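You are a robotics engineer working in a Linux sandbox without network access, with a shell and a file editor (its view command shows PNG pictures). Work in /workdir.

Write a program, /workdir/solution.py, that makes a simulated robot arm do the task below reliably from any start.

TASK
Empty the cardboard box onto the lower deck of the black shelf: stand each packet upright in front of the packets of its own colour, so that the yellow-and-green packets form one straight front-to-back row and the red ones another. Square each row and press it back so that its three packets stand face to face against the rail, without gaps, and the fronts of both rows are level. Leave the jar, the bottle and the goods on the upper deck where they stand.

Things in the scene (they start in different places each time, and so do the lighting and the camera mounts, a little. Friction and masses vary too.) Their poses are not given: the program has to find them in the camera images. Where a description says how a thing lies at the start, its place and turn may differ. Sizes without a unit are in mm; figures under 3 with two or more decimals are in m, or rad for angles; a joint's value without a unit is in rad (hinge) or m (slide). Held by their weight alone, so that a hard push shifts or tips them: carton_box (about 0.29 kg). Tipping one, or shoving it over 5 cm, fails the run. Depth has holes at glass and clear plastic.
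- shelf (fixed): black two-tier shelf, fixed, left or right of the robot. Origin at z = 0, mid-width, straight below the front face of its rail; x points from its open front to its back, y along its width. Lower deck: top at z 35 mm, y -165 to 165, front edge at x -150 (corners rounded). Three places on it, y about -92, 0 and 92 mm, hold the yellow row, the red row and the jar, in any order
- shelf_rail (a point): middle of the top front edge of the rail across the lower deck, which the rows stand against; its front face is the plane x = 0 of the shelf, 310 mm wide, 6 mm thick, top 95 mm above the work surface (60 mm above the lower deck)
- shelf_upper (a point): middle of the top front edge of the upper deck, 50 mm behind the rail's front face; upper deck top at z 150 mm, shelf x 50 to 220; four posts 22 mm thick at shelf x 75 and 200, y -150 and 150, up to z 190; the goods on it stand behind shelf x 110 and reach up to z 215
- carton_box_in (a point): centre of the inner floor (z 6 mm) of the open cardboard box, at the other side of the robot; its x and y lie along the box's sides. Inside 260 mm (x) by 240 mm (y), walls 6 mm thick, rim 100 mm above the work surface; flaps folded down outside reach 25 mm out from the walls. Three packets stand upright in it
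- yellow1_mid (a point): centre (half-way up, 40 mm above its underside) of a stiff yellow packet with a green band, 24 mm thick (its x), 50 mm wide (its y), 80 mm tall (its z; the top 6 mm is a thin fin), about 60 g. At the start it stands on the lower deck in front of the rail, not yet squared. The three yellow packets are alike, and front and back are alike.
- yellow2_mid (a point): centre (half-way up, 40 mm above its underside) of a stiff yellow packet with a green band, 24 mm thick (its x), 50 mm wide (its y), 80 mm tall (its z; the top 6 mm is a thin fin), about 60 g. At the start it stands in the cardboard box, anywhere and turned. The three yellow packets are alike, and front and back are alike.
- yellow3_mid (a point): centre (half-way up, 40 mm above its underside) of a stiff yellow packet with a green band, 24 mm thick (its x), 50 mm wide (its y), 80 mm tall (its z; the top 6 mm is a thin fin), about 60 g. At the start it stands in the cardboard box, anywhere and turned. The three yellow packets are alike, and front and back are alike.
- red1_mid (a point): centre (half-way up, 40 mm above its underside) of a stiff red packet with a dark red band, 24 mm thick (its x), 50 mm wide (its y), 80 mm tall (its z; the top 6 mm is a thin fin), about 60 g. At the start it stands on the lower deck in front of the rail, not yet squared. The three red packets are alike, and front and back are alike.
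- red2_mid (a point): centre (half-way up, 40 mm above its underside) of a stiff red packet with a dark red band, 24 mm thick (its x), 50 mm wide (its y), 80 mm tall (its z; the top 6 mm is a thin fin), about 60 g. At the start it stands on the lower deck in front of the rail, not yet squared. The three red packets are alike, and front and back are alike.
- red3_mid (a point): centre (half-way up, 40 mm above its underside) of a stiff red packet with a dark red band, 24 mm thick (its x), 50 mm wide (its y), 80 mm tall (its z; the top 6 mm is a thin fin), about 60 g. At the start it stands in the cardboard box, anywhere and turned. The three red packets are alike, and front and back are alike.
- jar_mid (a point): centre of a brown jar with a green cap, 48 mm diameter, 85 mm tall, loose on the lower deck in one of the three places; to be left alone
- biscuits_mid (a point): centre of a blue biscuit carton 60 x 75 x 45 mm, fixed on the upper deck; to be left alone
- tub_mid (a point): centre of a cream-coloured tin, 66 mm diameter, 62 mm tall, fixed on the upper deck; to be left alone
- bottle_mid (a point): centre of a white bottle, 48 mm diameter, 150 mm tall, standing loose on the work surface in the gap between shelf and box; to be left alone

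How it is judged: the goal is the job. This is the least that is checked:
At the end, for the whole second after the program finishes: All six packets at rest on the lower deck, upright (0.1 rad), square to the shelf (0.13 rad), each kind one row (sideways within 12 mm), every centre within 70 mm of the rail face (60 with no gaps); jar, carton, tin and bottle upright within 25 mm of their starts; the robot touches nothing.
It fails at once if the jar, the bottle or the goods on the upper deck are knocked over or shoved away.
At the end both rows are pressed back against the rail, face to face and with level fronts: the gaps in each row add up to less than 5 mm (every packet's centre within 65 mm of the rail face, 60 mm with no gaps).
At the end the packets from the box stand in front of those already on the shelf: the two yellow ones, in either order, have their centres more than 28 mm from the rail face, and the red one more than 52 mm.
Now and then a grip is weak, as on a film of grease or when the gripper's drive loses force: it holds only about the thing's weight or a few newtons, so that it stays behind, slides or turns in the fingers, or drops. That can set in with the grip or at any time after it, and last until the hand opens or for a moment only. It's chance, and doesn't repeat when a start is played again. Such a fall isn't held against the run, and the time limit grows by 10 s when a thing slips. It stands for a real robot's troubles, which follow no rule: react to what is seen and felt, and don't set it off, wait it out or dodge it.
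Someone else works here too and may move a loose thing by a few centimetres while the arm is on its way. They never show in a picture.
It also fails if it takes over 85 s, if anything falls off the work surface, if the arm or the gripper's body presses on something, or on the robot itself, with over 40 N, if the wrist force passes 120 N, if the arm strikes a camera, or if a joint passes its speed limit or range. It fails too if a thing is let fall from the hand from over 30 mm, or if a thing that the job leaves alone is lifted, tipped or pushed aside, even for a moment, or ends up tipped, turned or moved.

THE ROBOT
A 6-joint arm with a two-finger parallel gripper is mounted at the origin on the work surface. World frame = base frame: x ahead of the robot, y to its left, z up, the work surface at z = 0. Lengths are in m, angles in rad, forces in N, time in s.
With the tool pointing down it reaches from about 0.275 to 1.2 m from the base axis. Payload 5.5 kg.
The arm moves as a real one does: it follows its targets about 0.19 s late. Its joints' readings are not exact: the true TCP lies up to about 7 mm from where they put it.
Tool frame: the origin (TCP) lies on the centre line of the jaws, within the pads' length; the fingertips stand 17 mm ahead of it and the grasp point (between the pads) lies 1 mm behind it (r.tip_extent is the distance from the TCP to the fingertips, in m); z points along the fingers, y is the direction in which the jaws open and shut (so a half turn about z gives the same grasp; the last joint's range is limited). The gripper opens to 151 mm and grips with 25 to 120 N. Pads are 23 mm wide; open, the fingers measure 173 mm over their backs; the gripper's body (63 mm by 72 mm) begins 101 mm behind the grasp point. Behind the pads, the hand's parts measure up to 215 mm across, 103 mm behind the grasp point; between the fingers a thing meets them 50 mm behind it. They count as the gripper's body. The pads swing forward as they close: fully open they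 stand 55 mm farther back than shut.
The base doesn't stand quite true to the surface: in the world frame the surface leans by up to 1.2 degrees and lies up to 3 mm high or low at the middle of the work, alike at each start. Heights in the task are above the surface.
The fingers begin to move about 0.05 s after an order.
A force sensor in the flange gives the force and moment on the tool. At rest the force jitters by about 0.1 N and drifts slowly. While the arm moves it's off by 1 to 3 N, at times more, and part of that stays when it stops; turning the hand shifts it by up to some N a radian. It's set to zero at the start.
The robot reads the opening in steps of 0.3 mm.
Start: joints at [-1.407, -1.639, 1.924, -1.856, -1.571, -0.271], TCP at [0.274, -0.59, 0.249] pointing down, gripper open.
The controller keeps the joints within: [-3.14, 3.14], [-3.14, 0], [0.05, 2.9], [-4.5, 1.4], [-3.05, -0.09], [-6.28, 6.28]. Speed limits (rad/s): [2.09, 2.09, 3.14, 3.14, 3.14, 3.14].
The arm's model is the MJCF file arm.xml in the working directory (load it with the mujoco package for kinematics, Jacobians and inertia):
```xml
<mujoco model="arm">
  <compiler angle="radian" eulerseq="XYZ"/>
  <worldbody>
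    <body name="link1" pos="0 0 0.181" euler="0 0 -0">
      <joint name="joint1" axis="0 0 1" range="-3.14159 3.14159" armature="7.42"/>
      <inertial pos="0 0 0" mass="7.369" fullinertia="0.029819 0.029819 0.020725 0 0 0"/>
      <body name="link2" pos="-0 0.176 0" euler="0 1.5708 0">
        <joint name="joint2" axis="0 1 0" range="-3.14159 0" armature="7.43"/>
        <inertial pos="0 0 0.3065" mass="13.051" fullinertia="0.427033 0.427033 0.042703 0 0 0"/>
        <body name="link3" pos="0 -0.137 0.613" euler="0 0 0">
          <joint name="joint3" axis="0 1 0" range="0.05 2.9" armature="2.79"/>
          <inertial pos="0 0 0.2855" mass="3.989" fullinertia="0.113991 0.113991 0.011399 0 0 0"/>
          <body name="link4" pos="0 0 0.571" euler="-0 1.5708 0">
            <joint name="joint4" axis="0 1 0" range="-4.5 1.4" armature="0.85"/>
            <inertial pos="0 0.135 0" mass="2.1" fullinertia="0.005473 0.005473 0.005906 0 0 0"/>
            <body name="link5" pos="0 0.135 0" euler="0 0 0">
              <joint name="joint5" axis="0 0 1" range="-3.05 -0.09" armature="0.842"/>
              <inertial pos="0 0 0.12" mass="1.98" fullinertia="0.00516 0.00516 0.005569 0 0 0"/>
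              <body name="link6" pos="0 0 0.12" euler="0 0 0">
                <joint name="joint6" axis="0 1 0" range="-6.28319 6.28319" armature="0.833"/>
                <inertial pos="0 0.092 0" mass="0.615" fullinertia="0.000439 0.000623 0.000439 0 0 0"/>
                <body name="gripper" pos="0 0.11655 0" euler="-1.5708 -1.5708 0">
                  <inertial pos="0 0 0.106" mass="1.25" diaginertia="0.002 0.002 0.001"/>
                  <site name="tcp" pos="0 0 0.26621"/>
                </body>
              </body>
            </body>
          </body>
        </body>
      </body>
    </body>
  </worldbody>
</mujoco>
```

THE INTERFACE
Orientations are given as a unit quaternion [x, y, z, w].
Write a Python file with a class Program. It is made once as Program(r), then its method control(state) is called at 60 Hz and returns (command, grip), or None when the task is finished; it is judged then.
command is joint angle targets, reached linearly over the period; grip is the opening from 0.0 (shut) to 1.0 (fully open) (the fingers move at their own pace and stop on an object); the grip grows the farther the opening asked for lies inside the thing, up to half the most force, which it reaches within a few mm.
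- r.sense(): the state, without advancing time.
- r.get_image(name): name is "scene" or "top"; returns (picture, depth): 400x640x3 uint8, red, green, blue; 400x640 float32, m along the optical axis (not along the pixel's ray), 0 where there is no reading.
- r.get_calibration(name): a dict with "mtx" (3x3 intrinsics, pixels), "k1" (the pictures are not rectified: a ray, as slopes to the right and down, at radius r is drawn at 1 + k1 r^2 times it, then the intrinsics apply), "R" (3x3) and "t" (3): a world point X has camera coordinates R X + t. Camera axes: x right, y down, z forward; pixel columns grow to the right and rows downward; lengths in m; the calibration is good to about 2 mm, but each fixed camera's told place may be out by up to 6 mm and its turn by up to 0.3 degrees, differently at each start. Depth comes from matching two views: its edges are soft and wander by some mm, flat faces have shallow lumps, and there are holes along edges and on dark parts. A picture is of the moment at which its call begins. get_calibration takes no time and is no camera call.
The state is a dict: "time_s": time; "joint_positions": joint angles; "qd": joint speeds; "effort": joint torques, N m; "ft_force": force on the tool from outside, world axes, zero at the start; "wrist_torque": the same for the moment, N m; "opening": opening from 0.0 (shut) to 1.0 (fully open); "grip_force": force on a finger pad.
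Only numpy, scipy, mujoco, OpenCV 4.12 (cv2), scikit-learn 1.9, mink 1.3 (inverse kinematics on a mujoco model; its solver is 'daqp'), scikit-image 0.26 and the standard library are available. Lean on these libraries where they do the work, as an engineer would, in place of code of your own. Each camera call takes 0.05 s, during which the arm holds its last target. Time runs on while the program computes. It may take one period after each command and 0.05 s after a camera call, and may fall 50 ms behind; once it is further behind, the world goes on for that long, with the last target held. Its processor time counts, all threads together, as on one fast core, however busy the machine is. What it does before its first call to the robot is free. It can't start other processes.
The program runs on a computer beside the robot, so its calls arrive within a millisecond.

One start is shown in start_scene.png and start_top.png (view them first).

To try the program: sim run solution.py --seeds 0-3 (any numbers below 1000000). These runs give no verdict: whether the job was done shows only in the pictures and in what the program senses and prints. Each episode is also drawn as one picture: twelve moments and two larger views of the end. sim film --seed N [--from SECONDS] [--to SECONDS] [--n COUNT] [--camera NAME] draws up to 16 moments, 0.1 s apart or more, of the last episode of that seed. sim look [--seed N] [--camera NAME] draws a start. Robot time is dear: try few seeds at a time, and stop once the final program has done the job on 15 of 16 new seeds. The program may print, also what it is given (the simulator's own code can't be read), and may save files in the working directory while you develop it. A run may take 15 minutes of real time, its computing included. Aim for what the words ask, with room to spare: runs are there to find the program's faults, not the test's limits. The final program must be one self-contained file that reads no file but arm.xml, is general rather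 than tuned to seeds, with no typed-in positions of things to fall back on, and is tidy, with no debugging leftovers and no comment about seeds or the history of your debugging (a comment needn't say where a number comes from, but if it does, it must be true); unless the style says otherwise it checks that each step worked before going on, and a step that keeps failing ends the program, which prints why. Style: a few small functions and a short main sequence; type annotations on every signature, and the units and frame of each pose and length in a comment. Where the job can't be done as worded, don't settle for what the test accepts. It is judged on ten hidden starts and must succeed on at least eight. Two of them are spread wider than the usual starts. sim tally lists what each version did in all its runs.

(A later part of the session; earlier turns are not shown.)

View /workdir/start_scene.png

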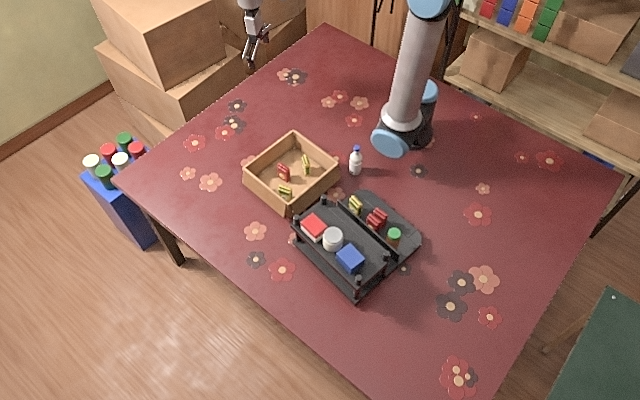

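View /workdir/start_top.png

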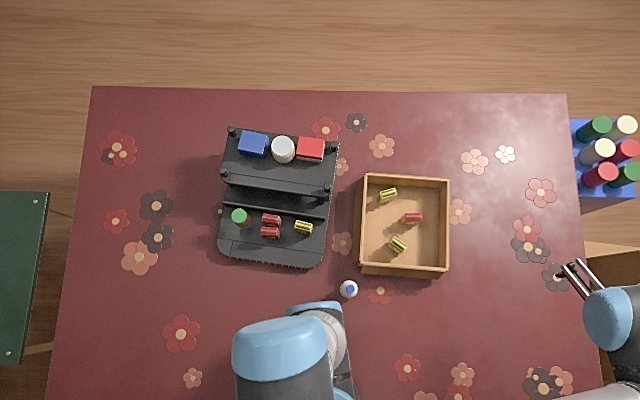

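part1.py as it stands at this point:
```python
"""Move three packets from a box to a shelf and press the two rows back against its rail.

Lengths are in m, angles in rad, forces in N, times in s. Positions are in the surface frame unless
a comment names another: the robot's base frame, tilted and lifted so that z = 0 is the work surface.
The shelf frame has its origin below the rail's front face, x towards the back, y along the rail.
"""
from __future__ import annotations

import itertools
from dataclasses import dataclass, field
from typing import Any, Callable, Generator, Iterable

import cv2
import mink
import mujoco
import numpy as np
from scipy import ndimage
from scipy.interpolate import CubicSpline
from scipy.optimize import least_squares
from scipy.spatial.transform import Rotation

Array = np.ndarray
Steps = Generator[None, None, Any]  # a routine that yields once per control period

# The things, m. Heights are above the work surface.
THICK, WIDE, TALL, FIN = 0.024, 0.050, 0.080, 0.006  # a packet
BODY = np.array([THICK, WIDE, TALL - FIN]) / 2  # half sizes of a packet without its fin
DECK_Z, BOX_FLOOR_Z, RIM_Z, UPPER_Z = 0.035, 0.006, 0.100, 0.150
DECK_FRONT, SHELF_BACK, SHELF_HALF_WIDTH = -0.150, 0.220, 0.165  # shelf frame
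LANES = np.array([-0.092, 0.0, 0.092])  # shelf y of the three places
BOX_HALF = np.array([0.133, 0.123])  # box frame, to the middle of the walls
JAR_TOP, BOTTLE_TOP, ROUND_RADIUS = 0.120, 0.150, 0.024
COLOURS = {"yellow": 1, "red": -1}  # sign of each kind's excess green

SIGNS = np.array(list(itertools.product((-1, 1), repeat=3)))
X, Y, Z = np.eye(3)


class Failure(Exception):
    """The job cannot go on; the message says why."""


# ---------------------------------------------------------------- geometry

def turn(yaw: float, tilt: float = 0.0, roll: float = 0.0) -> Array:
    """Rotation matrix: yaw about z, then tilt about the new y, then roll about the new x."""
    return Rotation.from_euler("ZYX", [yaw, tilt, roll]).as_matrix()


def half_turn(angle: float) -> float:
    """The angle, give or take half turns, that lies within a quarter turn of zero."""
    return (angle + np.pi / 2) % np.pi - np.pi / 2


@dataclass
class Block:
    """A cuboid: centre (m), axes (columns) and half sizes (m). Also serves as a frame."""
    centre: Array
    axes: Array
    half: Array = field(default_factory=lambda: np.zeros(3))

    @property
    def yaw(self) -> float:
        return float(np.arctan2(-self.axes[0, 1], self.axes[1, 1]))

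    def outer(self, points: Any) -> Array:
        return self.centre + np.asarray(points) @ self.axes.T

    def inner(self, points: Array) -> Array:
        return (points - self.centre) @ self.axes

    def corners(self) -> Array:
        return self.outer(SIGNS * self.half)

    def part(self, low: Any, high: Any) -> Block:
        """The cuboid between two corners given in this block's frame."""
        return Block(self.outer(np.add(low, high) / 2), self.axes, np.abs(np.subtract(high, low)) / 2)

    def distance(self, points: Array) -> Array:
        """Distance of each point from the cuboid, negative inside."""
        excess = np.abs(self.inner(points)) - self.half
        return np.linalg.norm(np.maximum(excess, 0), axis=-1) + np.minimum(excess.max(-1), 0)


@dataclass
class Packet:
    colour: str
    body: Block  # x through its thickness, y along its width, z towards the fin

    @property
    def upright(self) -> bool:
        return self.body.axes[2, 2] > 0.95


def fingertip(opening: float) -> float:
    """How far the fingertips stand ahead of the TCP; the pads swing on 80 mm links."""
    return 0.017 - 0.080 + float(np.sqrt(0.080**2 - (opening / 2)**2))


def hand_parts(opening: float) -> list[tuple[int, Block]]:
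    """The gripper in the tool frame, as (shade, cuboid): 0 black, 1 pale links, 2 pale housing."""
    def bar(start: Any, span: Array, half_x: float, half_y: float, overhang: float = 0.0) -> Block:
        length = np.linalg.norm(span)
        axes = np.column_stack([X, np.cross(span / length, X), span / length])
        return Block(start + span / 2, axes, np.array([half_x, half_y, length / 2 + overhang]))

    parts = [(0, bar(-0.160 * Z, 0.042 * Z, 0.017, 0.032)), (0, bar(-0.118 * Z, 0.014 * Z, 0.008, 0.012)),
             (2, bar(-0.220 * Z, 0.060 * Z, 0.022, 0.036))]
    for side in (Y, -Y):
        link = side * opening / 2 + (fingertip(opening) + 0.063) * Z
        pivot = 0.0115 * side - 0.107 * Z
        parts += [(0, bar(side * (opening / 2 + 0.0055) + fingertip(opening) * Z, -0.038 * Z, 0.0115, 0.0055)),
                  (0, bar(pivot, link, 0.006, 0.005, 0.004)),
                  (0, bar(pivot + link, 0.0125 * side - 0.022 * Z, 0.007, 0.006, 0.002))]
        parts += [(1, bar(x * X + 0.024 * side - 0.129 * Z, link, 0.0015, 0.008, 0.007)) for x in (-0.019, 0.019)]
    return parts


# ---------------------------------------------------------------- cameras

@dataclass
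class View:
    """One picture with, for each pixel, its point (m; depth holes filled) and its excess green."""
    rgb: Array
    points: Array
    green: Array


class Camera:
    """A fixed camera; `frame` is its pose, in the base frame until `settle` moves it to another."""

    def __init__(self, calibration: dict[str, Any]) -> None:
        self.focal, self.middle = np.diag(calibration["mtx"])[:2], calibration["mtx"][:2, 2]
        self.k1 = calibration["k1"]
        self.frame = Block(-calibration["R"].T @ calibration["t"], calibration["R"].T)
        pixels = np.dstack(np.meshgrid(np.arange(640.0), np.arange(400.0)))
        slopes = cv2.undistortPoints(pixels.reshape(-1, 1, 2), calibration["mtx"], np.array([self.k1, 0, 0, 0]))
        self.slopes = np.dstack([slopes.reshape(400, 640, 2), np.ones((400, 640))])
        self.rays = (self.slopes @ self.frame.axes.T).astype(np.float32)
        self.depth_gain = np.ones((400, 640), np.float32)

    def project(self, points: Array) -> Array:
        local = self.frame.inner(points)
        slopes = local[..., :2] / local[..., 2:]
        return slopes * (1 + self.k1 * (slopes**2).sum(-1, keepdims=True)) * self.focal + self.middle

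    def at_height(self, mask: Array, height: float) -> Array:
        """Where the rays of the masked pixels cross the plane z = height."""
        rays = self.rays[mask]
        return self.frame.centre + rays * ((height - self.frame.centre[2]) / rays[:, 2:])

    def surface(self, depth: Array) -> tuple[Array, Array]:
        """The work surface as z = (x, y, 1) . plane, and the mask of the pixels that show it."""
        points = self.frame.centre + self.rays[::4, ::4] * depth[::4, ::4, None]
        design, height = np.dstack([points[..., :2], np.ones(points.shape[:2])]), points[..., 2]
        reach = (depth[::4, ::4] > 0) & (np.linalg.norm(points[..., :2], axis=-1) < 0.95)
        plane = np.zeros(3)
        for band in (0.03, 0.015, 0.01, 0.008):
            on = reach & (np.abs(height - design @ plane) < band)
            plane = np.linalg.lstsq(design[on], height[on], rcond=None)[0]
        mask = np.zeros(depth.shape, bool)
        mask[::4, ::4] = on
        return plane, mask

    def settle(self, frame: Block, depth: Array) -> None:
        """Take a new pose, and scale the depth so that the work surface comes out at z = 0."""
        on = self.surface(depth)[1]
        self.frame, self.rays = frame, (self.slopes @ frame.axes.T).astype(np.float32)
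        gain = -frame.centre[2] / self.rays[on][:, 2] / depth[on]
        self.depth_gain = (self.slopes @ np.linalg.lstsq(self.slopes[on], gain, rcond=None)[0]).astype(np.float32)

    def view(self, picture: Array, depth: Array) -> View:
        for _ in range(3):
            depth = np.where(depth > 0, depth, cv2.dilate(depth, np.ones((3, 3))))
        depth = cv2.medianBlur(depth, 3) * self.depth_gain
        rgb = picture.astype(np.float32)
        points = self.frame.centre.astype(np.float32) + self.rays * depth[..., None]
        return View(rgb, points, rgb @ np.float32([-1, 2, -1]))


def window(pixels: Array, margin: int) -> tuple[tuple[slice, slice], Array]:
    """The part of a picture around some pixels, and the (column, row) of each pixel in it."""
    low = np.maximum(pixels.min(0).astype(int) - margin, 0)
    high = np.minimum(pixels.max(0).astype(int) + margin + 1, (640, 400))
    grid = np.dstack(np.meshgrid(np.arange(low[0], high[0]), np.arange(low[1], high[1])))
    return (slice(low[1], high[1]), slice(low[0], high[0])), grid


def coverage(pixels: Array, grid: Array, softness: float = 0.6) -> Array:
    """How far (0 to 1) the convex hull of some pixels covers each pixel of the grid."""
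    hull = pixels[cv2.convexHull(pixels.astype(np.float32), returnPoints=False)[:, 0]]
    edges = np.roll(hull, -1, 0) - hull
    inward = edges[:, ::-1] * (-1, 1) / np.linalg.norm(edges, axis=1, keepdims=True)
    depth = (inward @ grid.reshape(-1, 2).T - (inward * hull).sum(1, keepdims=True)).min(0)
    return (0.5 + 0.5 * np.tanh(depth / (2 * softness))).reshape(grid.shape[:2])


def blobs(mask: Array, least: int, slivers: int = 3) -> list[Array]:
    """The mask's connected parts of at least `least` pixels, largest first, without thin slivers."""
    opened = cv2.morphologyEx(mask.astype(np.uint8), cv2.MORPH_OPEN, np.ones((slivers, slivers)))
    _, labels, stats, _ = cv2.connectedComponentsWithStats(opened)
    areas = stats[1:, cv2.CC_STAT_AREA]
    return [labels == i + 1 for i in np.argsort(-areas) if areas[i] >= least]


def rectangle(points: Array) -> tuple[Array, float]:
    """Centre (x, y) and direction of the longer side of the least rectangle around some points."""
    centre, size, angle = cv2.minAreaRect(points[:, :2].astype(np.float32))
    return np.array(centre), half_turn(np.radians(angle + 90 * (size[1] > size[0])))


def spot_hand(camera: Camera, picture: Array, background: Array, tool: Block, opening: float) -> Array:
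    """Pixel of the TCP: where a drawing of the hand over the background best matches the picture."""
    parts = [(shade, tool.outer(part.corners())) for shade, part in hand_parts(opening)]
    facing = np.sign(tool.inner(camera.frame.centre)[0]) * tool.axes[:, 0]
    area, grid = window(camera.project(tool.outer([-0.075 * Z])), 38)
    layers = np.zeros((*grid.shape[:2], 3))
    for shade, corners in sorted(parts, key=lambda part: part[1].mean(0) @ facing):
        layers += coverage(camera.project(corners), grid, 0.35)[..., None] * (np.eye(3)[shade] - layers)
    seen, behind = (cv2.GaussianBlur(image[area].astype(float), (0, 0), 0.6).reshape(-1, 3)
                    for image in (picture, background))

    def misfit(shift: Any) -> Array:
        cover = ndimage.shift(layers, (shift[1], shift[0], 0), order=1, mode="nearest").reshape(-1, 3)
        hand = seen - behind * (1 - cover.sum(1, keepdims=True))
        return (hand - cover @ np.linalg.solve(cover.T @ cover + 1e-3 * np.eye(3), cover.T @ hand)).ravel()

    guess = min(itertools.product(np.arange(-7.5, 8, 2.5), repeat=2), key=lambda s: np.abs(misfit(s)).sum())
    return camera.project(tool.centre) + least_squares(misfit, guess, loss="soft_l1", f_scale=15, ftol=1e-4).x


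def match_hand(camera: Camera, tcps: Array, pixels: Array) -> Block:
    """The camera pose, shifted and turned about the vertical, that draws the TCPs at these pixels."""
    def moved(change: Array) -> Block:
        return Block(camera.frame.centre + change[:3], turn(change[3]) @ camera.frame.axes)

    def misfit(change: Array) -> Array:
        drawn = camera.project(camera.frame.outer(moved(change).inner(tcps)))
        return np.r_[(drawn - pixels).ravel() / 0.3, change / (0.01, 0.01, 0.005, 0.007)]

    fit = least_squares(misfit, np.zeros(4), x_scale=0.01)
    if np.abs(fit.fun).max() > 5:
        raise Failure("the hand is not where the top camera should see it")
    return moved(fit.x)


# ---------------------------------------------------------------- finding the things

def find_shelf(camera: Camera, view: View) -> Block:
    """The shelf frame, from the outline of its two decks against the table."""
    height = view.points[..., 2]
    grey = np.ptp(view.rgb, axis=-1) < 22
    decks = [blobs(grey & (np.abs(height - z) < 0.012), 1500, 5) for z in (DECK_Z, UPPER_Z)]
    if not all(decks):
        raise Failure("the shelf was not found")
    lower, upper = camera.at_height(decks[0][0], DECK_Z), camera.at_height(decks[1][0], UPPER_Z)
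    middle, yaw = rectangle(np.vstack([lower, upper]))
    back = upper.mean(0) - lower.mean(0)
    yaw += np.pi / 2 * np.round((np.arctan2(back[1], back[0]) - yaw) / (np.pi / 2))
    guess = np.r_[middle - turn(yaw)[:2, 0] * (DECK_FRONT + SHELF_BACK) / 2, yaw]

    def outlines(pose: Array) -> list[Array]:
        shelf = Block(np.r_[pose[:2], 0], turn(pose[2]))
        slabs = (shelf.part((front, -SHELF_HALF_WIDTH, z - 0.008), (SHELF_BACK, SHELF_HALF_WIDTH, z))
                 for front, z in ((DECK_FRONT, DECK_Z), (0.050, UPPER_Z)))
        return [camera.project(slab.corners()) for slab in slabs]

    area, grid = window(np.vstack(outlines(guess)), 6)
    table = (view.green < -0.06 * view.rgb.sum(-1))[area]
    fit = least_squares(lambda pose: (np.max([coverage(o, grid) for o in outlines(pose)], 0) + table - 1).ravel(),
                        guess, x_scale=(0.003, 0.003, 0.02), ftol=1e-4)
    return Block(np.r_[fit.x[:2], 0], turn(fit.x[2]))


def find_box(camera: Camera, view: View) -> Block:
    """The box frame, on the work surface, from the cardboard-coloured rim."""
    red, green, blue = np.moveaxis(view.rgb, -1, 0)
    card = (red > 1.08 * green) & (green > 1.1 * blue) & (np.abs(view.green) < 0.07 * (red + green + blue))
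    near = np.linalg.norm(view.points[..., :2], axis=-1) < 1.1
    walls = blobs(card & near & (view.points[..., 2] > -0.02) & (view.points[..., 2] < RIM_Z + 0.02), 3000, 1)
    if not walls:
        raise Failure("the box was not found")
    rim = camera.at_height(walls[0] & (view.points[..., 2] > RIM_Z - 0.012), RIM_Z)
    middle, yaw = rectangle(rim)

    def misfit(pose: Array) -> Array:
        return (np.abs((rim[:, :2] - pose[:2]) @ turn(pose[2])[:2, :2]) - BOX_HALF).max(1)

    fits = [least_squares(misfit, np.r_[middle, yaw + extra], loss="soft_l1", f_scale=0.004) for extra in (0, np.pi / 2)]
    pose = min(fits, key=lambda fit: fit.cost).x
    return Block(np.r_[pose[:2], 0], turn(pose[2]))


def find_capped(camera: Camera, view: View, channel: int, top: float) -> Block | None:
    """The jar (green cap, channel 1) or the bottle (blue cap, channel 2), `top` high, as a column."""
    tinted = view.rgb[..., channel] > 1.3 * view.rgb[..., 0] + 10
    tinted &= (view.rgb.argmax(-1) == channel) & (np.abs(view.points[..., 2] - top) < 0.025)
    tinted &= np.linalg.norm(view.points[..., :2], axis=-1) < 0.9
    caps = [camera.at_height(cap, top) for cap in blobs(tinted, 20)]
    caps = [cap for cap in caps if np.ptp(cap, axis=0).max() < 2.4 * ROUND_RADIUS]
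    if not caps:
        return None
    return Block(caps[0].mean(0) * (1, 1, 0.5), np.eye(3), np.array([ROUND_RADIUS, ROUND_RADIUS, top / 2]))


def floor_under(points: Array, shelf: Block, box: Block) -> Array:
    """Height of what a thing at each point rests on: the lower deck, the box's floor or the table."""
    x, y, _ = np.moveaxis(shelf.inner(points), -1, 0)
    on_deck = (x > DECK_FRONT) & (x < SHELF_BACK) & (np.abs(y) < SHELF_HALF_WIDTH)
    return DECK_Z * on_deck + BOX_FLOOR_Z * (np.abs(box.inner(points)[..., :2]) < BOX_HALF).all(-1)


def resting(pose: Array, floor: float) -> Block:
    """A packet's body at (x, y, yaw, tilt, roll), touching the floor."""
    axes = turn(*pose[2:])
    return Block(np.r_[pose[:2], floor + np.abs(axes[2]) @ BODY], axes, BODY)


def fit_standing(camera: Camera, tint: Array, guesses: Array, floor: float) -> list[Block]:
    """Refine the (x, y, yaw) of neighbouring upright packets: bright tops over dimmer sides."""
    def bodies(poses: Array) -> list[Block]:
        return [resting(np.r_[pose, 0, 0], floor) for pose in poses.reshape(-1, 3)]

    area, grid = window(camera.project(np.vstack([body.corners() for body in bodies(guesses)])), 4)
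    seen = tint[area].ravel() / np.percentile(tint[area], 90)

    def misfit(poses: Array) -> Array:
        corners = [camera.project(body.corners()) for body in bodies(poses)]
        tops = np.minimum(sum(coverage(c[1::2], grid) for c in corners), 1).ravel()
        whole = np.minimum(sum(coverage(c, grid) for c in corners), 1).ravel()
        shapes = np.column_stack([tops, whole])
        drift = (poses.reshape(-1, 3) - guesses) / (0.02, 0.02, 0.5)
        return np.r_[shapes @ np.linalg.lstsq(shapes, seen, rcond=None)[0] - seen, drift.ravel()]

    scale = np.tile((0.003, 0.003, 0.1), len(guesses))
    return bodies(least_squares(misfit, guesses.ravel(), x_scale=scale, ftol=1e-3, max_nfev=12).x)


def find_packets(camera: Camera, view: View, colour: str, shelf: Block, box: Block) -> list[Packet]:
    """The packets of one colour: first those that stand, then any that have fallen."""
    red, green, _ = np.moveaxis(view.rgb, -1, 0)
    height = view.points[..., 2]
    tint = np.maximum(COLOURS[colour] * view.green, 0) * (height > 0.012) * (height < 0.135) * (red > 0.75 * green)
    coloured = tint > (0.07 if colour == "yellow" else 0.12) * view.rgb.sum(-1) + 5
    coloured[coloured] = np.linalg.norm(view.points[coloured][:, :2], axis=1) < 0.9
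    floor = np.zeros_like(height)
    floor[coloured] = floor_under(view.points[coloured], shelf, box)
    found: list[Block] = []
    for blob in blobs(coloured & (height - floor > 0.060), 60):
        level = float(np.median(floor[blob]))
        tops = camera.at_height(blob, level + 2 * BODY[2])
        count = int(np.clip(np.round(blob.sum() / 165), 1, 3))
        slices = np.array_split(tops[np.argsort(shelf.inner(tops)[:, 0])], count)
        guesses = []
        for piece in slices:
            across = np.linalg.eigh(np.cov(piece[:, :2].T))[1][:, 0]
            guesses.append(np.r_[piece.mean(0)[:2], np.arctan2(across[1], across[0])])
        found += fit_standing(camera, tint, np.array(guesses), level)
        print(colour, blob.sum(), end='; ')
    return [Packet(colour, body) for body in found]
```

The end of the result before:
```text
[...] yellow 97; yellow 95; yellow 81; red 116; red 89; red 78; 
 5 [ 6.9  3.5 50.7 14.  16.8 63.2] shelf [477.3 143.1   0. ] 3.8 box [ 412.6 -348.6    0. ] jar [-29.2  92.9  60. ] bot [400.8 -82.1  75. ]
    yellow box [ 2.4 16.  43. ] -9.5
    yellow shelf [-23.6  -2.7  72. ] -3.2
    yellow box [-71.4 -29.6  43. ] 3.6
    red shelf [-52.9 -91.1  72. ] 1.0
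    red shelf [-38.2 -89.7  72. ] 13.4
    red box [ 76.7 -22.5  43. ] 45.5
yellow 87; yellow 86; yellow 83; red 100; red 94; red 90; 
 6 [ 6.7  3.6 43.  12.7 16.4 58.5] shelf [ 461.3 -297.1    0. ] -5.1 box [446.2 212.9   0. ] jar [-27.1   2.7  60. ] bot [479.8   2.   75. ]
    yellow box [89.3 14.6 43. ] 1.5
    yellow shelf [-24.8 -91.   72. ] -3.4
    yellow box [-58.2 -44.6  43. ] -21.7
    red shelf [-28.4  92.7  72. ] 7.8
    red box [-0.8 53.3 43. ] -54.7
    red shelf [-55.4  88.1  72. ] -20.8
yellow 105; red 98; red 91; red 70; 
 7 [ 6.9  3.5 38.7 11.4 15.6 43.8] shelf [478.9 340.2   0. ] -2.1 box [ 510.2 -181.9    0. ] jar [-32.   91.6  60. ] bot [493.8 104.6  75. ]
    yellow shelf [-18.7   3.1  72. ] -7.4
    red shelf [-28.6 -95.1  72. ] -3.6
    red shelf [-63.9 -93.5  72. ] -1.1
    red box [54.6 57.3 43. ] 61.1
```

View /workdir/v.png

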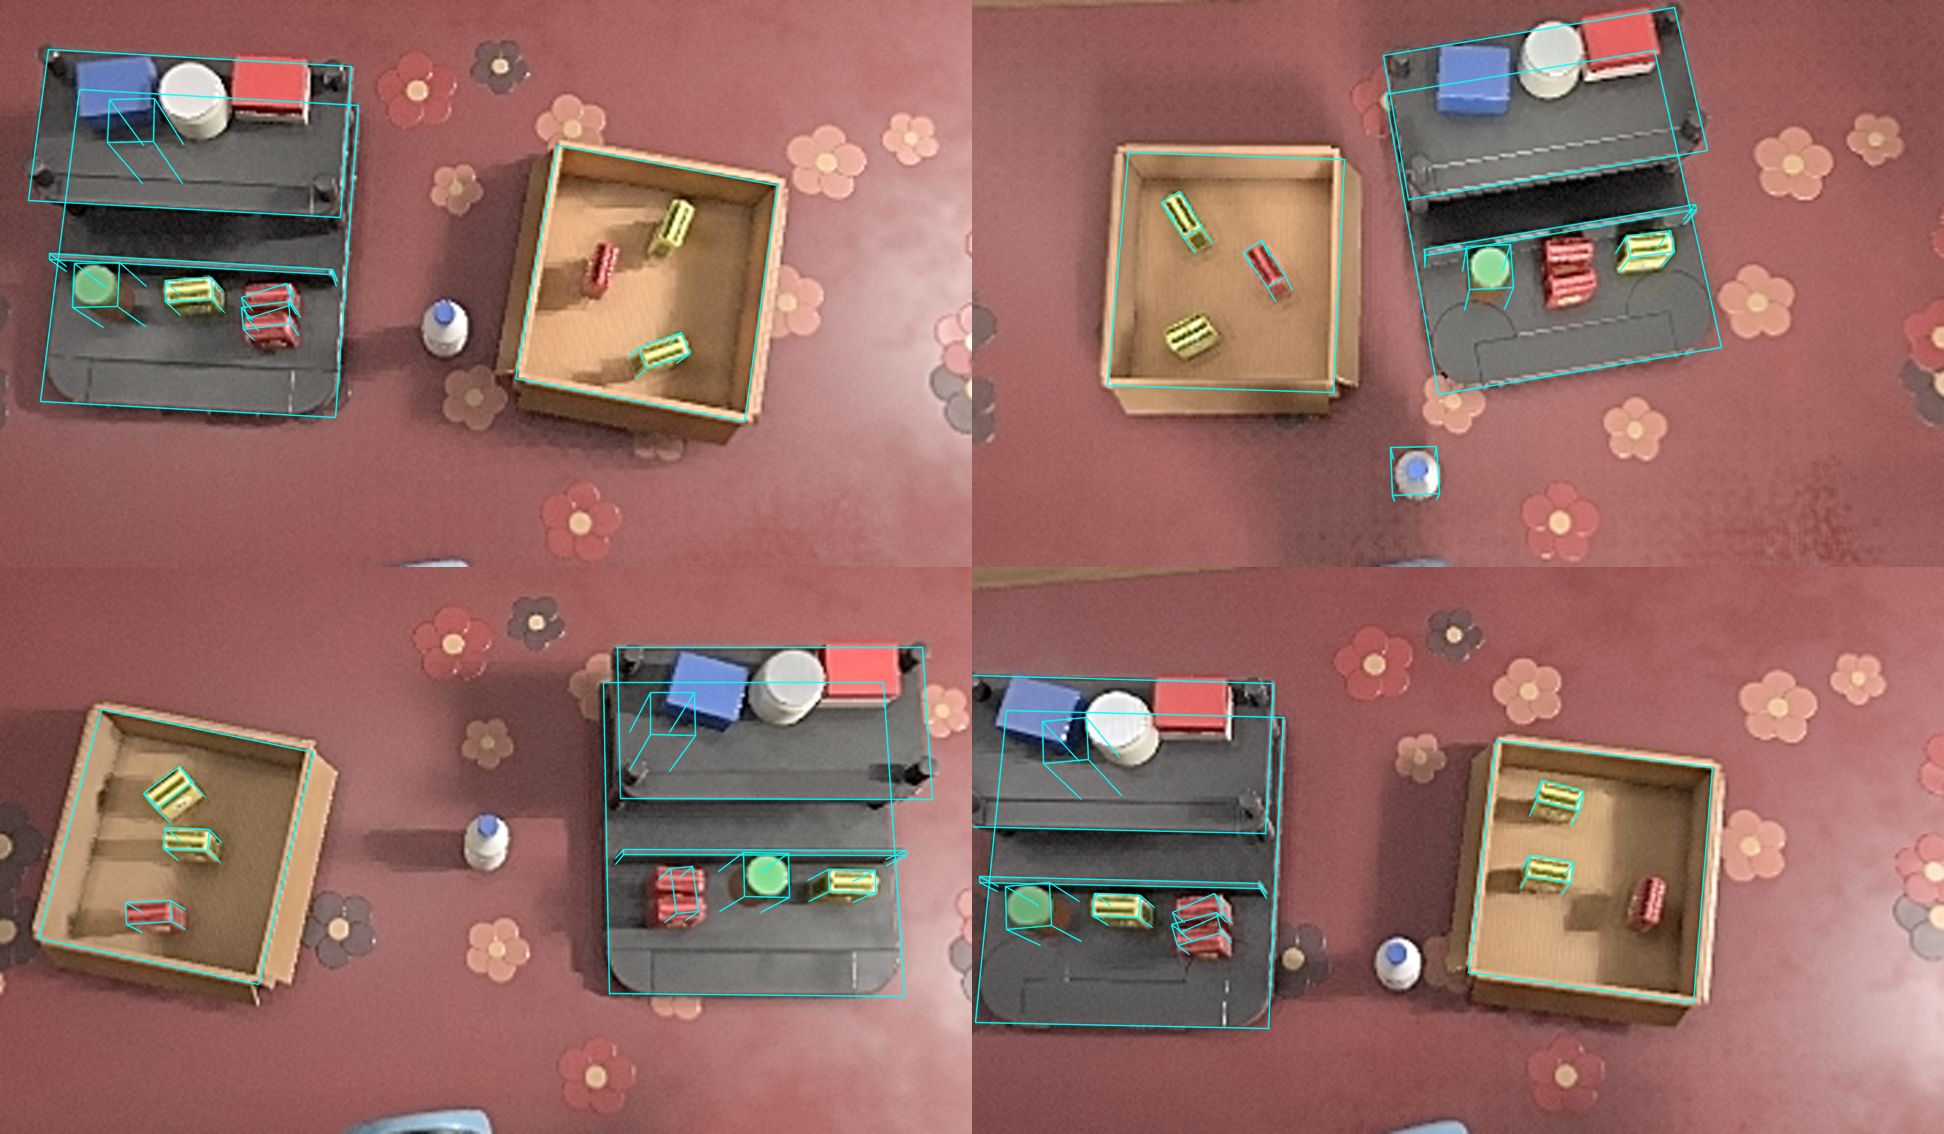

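```bash
cd /workdir; python - <<'E'
s=open('part1.py').read()
a=s.index("def find_shelf"); b=s.index("def floor_under")
s=s[:a]+'''def fit_outline(camera: Camera, view: View, solids: list[Array], guess: Array) -> tuple[float, Block]:
    """Misfit and frame of convex solids (corners in that frame) seen against the red table, from (x, y, yaw)."""
    def frame(pose: Array) -> Block:
        return Block(np.r_[pose[:2], 0], turn(pose[2]))

    def misfit(pose: Array) -> Array:
        return (np.max([coverage(camera.project(frame(pose).outer(s)), grid) for s in solids], 0) + table - 1).ravel()

    area, grid = window(camera.project(frame(guess).outer(np.vstack(solids))), 8)
    table = view.green[area] < -0.06 * view.rgb[area].sum(-1)
    fit = least_squares(misfit, guess, x_scale=(0.003, 0.003, 0.02), ftol=1e-3)
    return 2 * fit.cost - (~table).sum(), frame(fit.x)


def find_shelf(camera: Camera, view: View) -> Block:
    """The shelf frame, from its two grey decks."""
    grey = np.ptp(view.rgb, axis=-1) < 22
    decks = [blobs(grey & (np.abs(view.points[..., 2] - z) < 0.012), 1500, 5) for z in (DECK_Z, UPPER_Z)]
    if not all(decks):
        raise Failure("the shelf was not found")
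    lower, upper = camera.at_height(decks[0][0], DECK_Z), camera.at_height(decks[1][0], UPPER_Z)
    middle, yaw = rectangle(np.vstack([lower, upper]))
    back = upper.mean(0) - lower.mean(0)
    yaw += np.pi / 2 * np.round((np.arctan2(back[1], back[0]) - yaw) / (np.pi / 2))
    slabs = [ORIGIN.part((front, -SHELF_HALF_WIDTH, z - 0.008), (SHELF_BACK, SHELF_HALF_WIDTH, z)).corners()
             for front, z in ((DECK_FRONT, DECK_Z), (UPPER_FRONT, UPPER_Z))]
    return fit_outline(camera, view, slabs, np.r_[middle - turn(yaw)[:2, 0] * (DECK_FRONT + SHELF_BACK) / 2, yaw])[1]


def find_box(camera: Camera, view: View) -> Block:
    """The box frame, on the work surface, from its cardboard-coloured rim and flaps."""
    red, green, blue = np.moveaxis(view.rgb, -1, 0)
    card = (red > 1.08 * green) & (green > 1.1 * blue) & (np.abs(view.green) < 0.07 * (red + green + blue))
    height = view.points[..., 2]
    found = blobs(card & (height > -0.02) & (height < RIM_Z + 0.02), 3000, 1)
    if not found:
        raise Failure("the box was not found")
    middle, yaw = rectangle(camera.at_height(found[0] & (height > RIM_Z - 0.02), RIM_Z))
    rim = np.c_[SIGNS[::2, :2] * (BOX_HALF + 0.003), np.full(4, RIM_Z)]
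    outline = np.vstack([rim] + [rim + SIGNS[::2] * (FLAP * out + 0.075 * Z) for out in (X, Y)])
    fits = [fit_outline(camera, view, [outline], np.r_[middle, yaw + extra]) for extra in (0, np.pi / 2)]
    return min(fits, key=lambda fit: fit[0])[1]


def find_capped(camera: Camera, view: View, channel: int, top: float, shelf: Block) -> Block | None:
    """The jar (green cap, channel 1) or the bottle (blue cap, channel 2), `top` high, as a column."""
    red, _, blue = np.moveaxis(view.rgb, -1, 0)
    tinted = (view.rgb[..., channel] > 1.3 * red + 10) & (view.rgb[..., channel] >= blue)
    tinted &= np.abs(view.points[..., 2] - top) < 0.03
    for blob in blobs(tinted, 20):
        centre = camera.at_height(blob, top).mean(0)
        x, y, _ = shelf.inner(centre)
        if np.linalg.norm(centre) < REACH and (x < UPPER_FRONT or abs(y) > SHELF_HALF_WIDTH):
            return Block(centre * (1, 1, 0.5), shelf.axes, np.array([ROUND_RADIUS, ROUND_RADIUS, top / 2]))
    return None


'''+s[b:]
s=s.replace('''DECK_FRONT, SHELF_BACK, SHELF_HALF_WIDTH = -0.150, 0.220, 0.165''','''DECK_FRONT, UPPER_FRONT, SHELF_BACK, SHELF_HALF_WIDTH = -0.150, 0.050, 0.220, 0.165''')
s=s.replace('''BOX_HALF = np.array([0.133, 0.123])  # box frame, to the middle of the walls''','''BOX_HALF, FLAP = np.array([0.133, 0.123]), 0.025  # box frame, to the middle of the walls; reach of the flaps''')
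s=s.replace('''COLOURS =''','''REACH = 0.9  # things are sought within this distance of the base
COLOURS =''')
s=s.replace('''@dataclass
class Packet:''','''ORIGIN = Block(np.zeros(3), np.eye(3))


@dataclass
class Packet:''')
a=s.index("def fit_standing")
s=s[:a]+'''def fit_standing(camera: Camera, tint: Array, blob: Array, guesses: Array, floor: float) -> tuple[float, list[Block]]:
    """Misfit and bodies of upright packets, bright tops over dimmer sides, from rows of (x, y, yaw)."""
    def bodies(poses: Array) -> list[Block]:
        return [resting(np.r_[pose, 0, 0], floor) for pose in poses.reshape(-1, 3)]

    area, grid = window(np.argwhere(blob)[:, ::-1], 5)
    seen = (tint[area] * ndimage.binary_dilation(blob[area], iterations=3)).ravel() / np.percentile(tint[blob], 80)

    def misfit(poses: Array) -> Array:
        corners = [camera.project(body.corners()) for body in bodies(poses)]
        tops = sum(coverage(c[1::2], grid) for c in corners).ravel()
        whole = np.minimum(sum(coverage(c, grid) for c in corners), 1).ravel()
        shapes = np.column_stack([tops, whole])
        drift = (poses.reshape(-1, 3) - guesses) / (0.02, 0.02, 0.5)
        overlap = 2 * np.maximum(tops - 1, 0)
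        return np.r_[shapes @ np.linalg.lstsq(shapes, seen, rcond=None)[0] - seen, overlap, drift.ravel()]

    fit = least_squares(misfit, guesses.ravel(), x_scale=np.tile((0.003, 0.003, 0.1), len(guesses)), ftol=3e-3, max_nfev=12)
    return 2 * fit.cost / (seen @ seen), bodies(fit.x)


def find_packets(camera: Camera, view: View, colour: str, shelf: Block, box: Block) -> list[Packet]:
    """The packets of one colour: first those that stand, then any that have fallen."""
    red, green, _ = np.moveaxis(view.rgb, -1, 0)
    height = view.points[..., 2]
    tint = np.maximum(COLOURS[colour] * view.green, 0) * (height > 0.012) * (height < 0.135) * (red > 0.75 * green)
    coloured = tint > (0.06 if colour == "yellow" else 0.12) * view.rgb.sum(-1) + 5
    coloured[coloured] = np.linalg.norm(view.points[coloured][:, :2], axis=1) < REACH
    found: list[Block] = []
    for blob in blobs(coloured, 70, 5):
        floor = float(np.median(floor_under(view.points[blob], shelf, box)))
        tops = camera.at_height(blob, floor + 2 * BODY[2] - 0.01)
        print('\\n  ',colour, blob.sum(), np.percentile(height[blob]-floor,[50,85])*1e3,end=' ')
        if np.percentile(height[blob],85)-floor<0.058: continue
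        fits = []
        for count in range(max(blob.sum() // 330, 1), min(blob.sum() // 130, 3) + 1) or [1]:
            slices = np.array_split(tops[np.argsort(shelf.inner(tops)[:, 0])], count)
            across = np.linalg.eigh(np.cov(tops[:, :2].T))[1][:, 0]
            yaw = shelf.yaw if count > 1 or floor == DECK_Z else np.arctan2(across[1], across[0])
            fits.append(fit_standing(camera, tint, blob, np.array([np.r_[s.mean(0)[:2], yaw] for s in slices]), floor))
            print(count, round(fits[-1][0],3),end='; ')
        found += min(fits, key=lambda fit: fit[0])[1]
    return [Packet(colour, body) for body in found]
'''
open('part1.py','w').write(s)
E
sed -i 's/JAR_TOP)/JAR_TOP,sh)/;s/BOTTLE_TOP)/BOTTLE_TOP,sh)/' tp.py; OMP_NUM_THREADS=1 python tp.py
```

View /workdir/v.png

View /workdir/w.png

```text

   yellow 228 [52.5 69.2] 1 0.031; 
   yellow 167 [67.4 75.7] 1 0.021; 
   yellow 105 [67.1 75.4] 1 0.067; 
   red 390 [62.3 71.6] 1 0.339; 2 0.02; 3 0.072; 
 0 [ 8.7  3.9 32.9 22.1  2.6 84. ] shelf [596.4 260.8   0. ] -4.6 box [ 578.1 -247.     0. ] jar [-30.4  93.5  60. ] bot [528.2 -17.1  75. ]
    yellow shelf [-28.1  -3.1  72. ] 6.4
    yellow box [-81.  -24.7  43. ] 30.4
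    yellow box [ 63.3 -16.2  43. ] 85.1
    red shelf [-61.5 -90.2  72. ] 4.1
    red shelf [-28.9 -90.1  72. ] 4.2

   yellow 255 [44.7 69.1] 1 0.057; 
   yellow 170 [55.5 71.3] 1 0.034; 
   red 107 [40.4 59.9] 1 0.614; 
   red 90 [68.  73.2] 1 0.049; 
 1 [ 5.8  2.9 30.7 23.6  2.5 34.9] shelf [ 620.5 -165.8    0. ] 7.4 box [602.  213.7   0. ] jar [-31.2  88.8  60. ] bot [358.4   8.6  75. ]
    yellow shelf [-33.2 -91.8  72. ] -1.6
    yellow box [58.5 52.7 43. ] -57.4
    red shelf [-47.5  28.6  72. ] -9.7
    red box [ -1.  -45.1  43. ] -58.9

   yellow 204 [59.8 74.5] 1 0.028; 
   yellow 164 [59.3 72.7] 1 0.035; 
   yellow 158 [61.1 73.5] 1 0.072; 
   red 403 [58.4 70.9] 1 0.306; 2 0.016; 3 0.071; 
   red 152 [63.5 75.2] 1 0.036; 
Traceback (most recent call last):
  File "/workdir/tp.py", line 17, in <module>
    print('\n',k,np.diff(t)*1e3,'shelf',sh.centre*1e3,np.degrees(sh.yaw).round(1),'box',bx.centre*1e3,'jar',sh.inner(jar.centre)*1e3,'bot',bot.centre*1e3)
                                                                                                                                           ^^^^^^^^^^
AttributeError: 'NoneType' object has no attribute 'centre'
```

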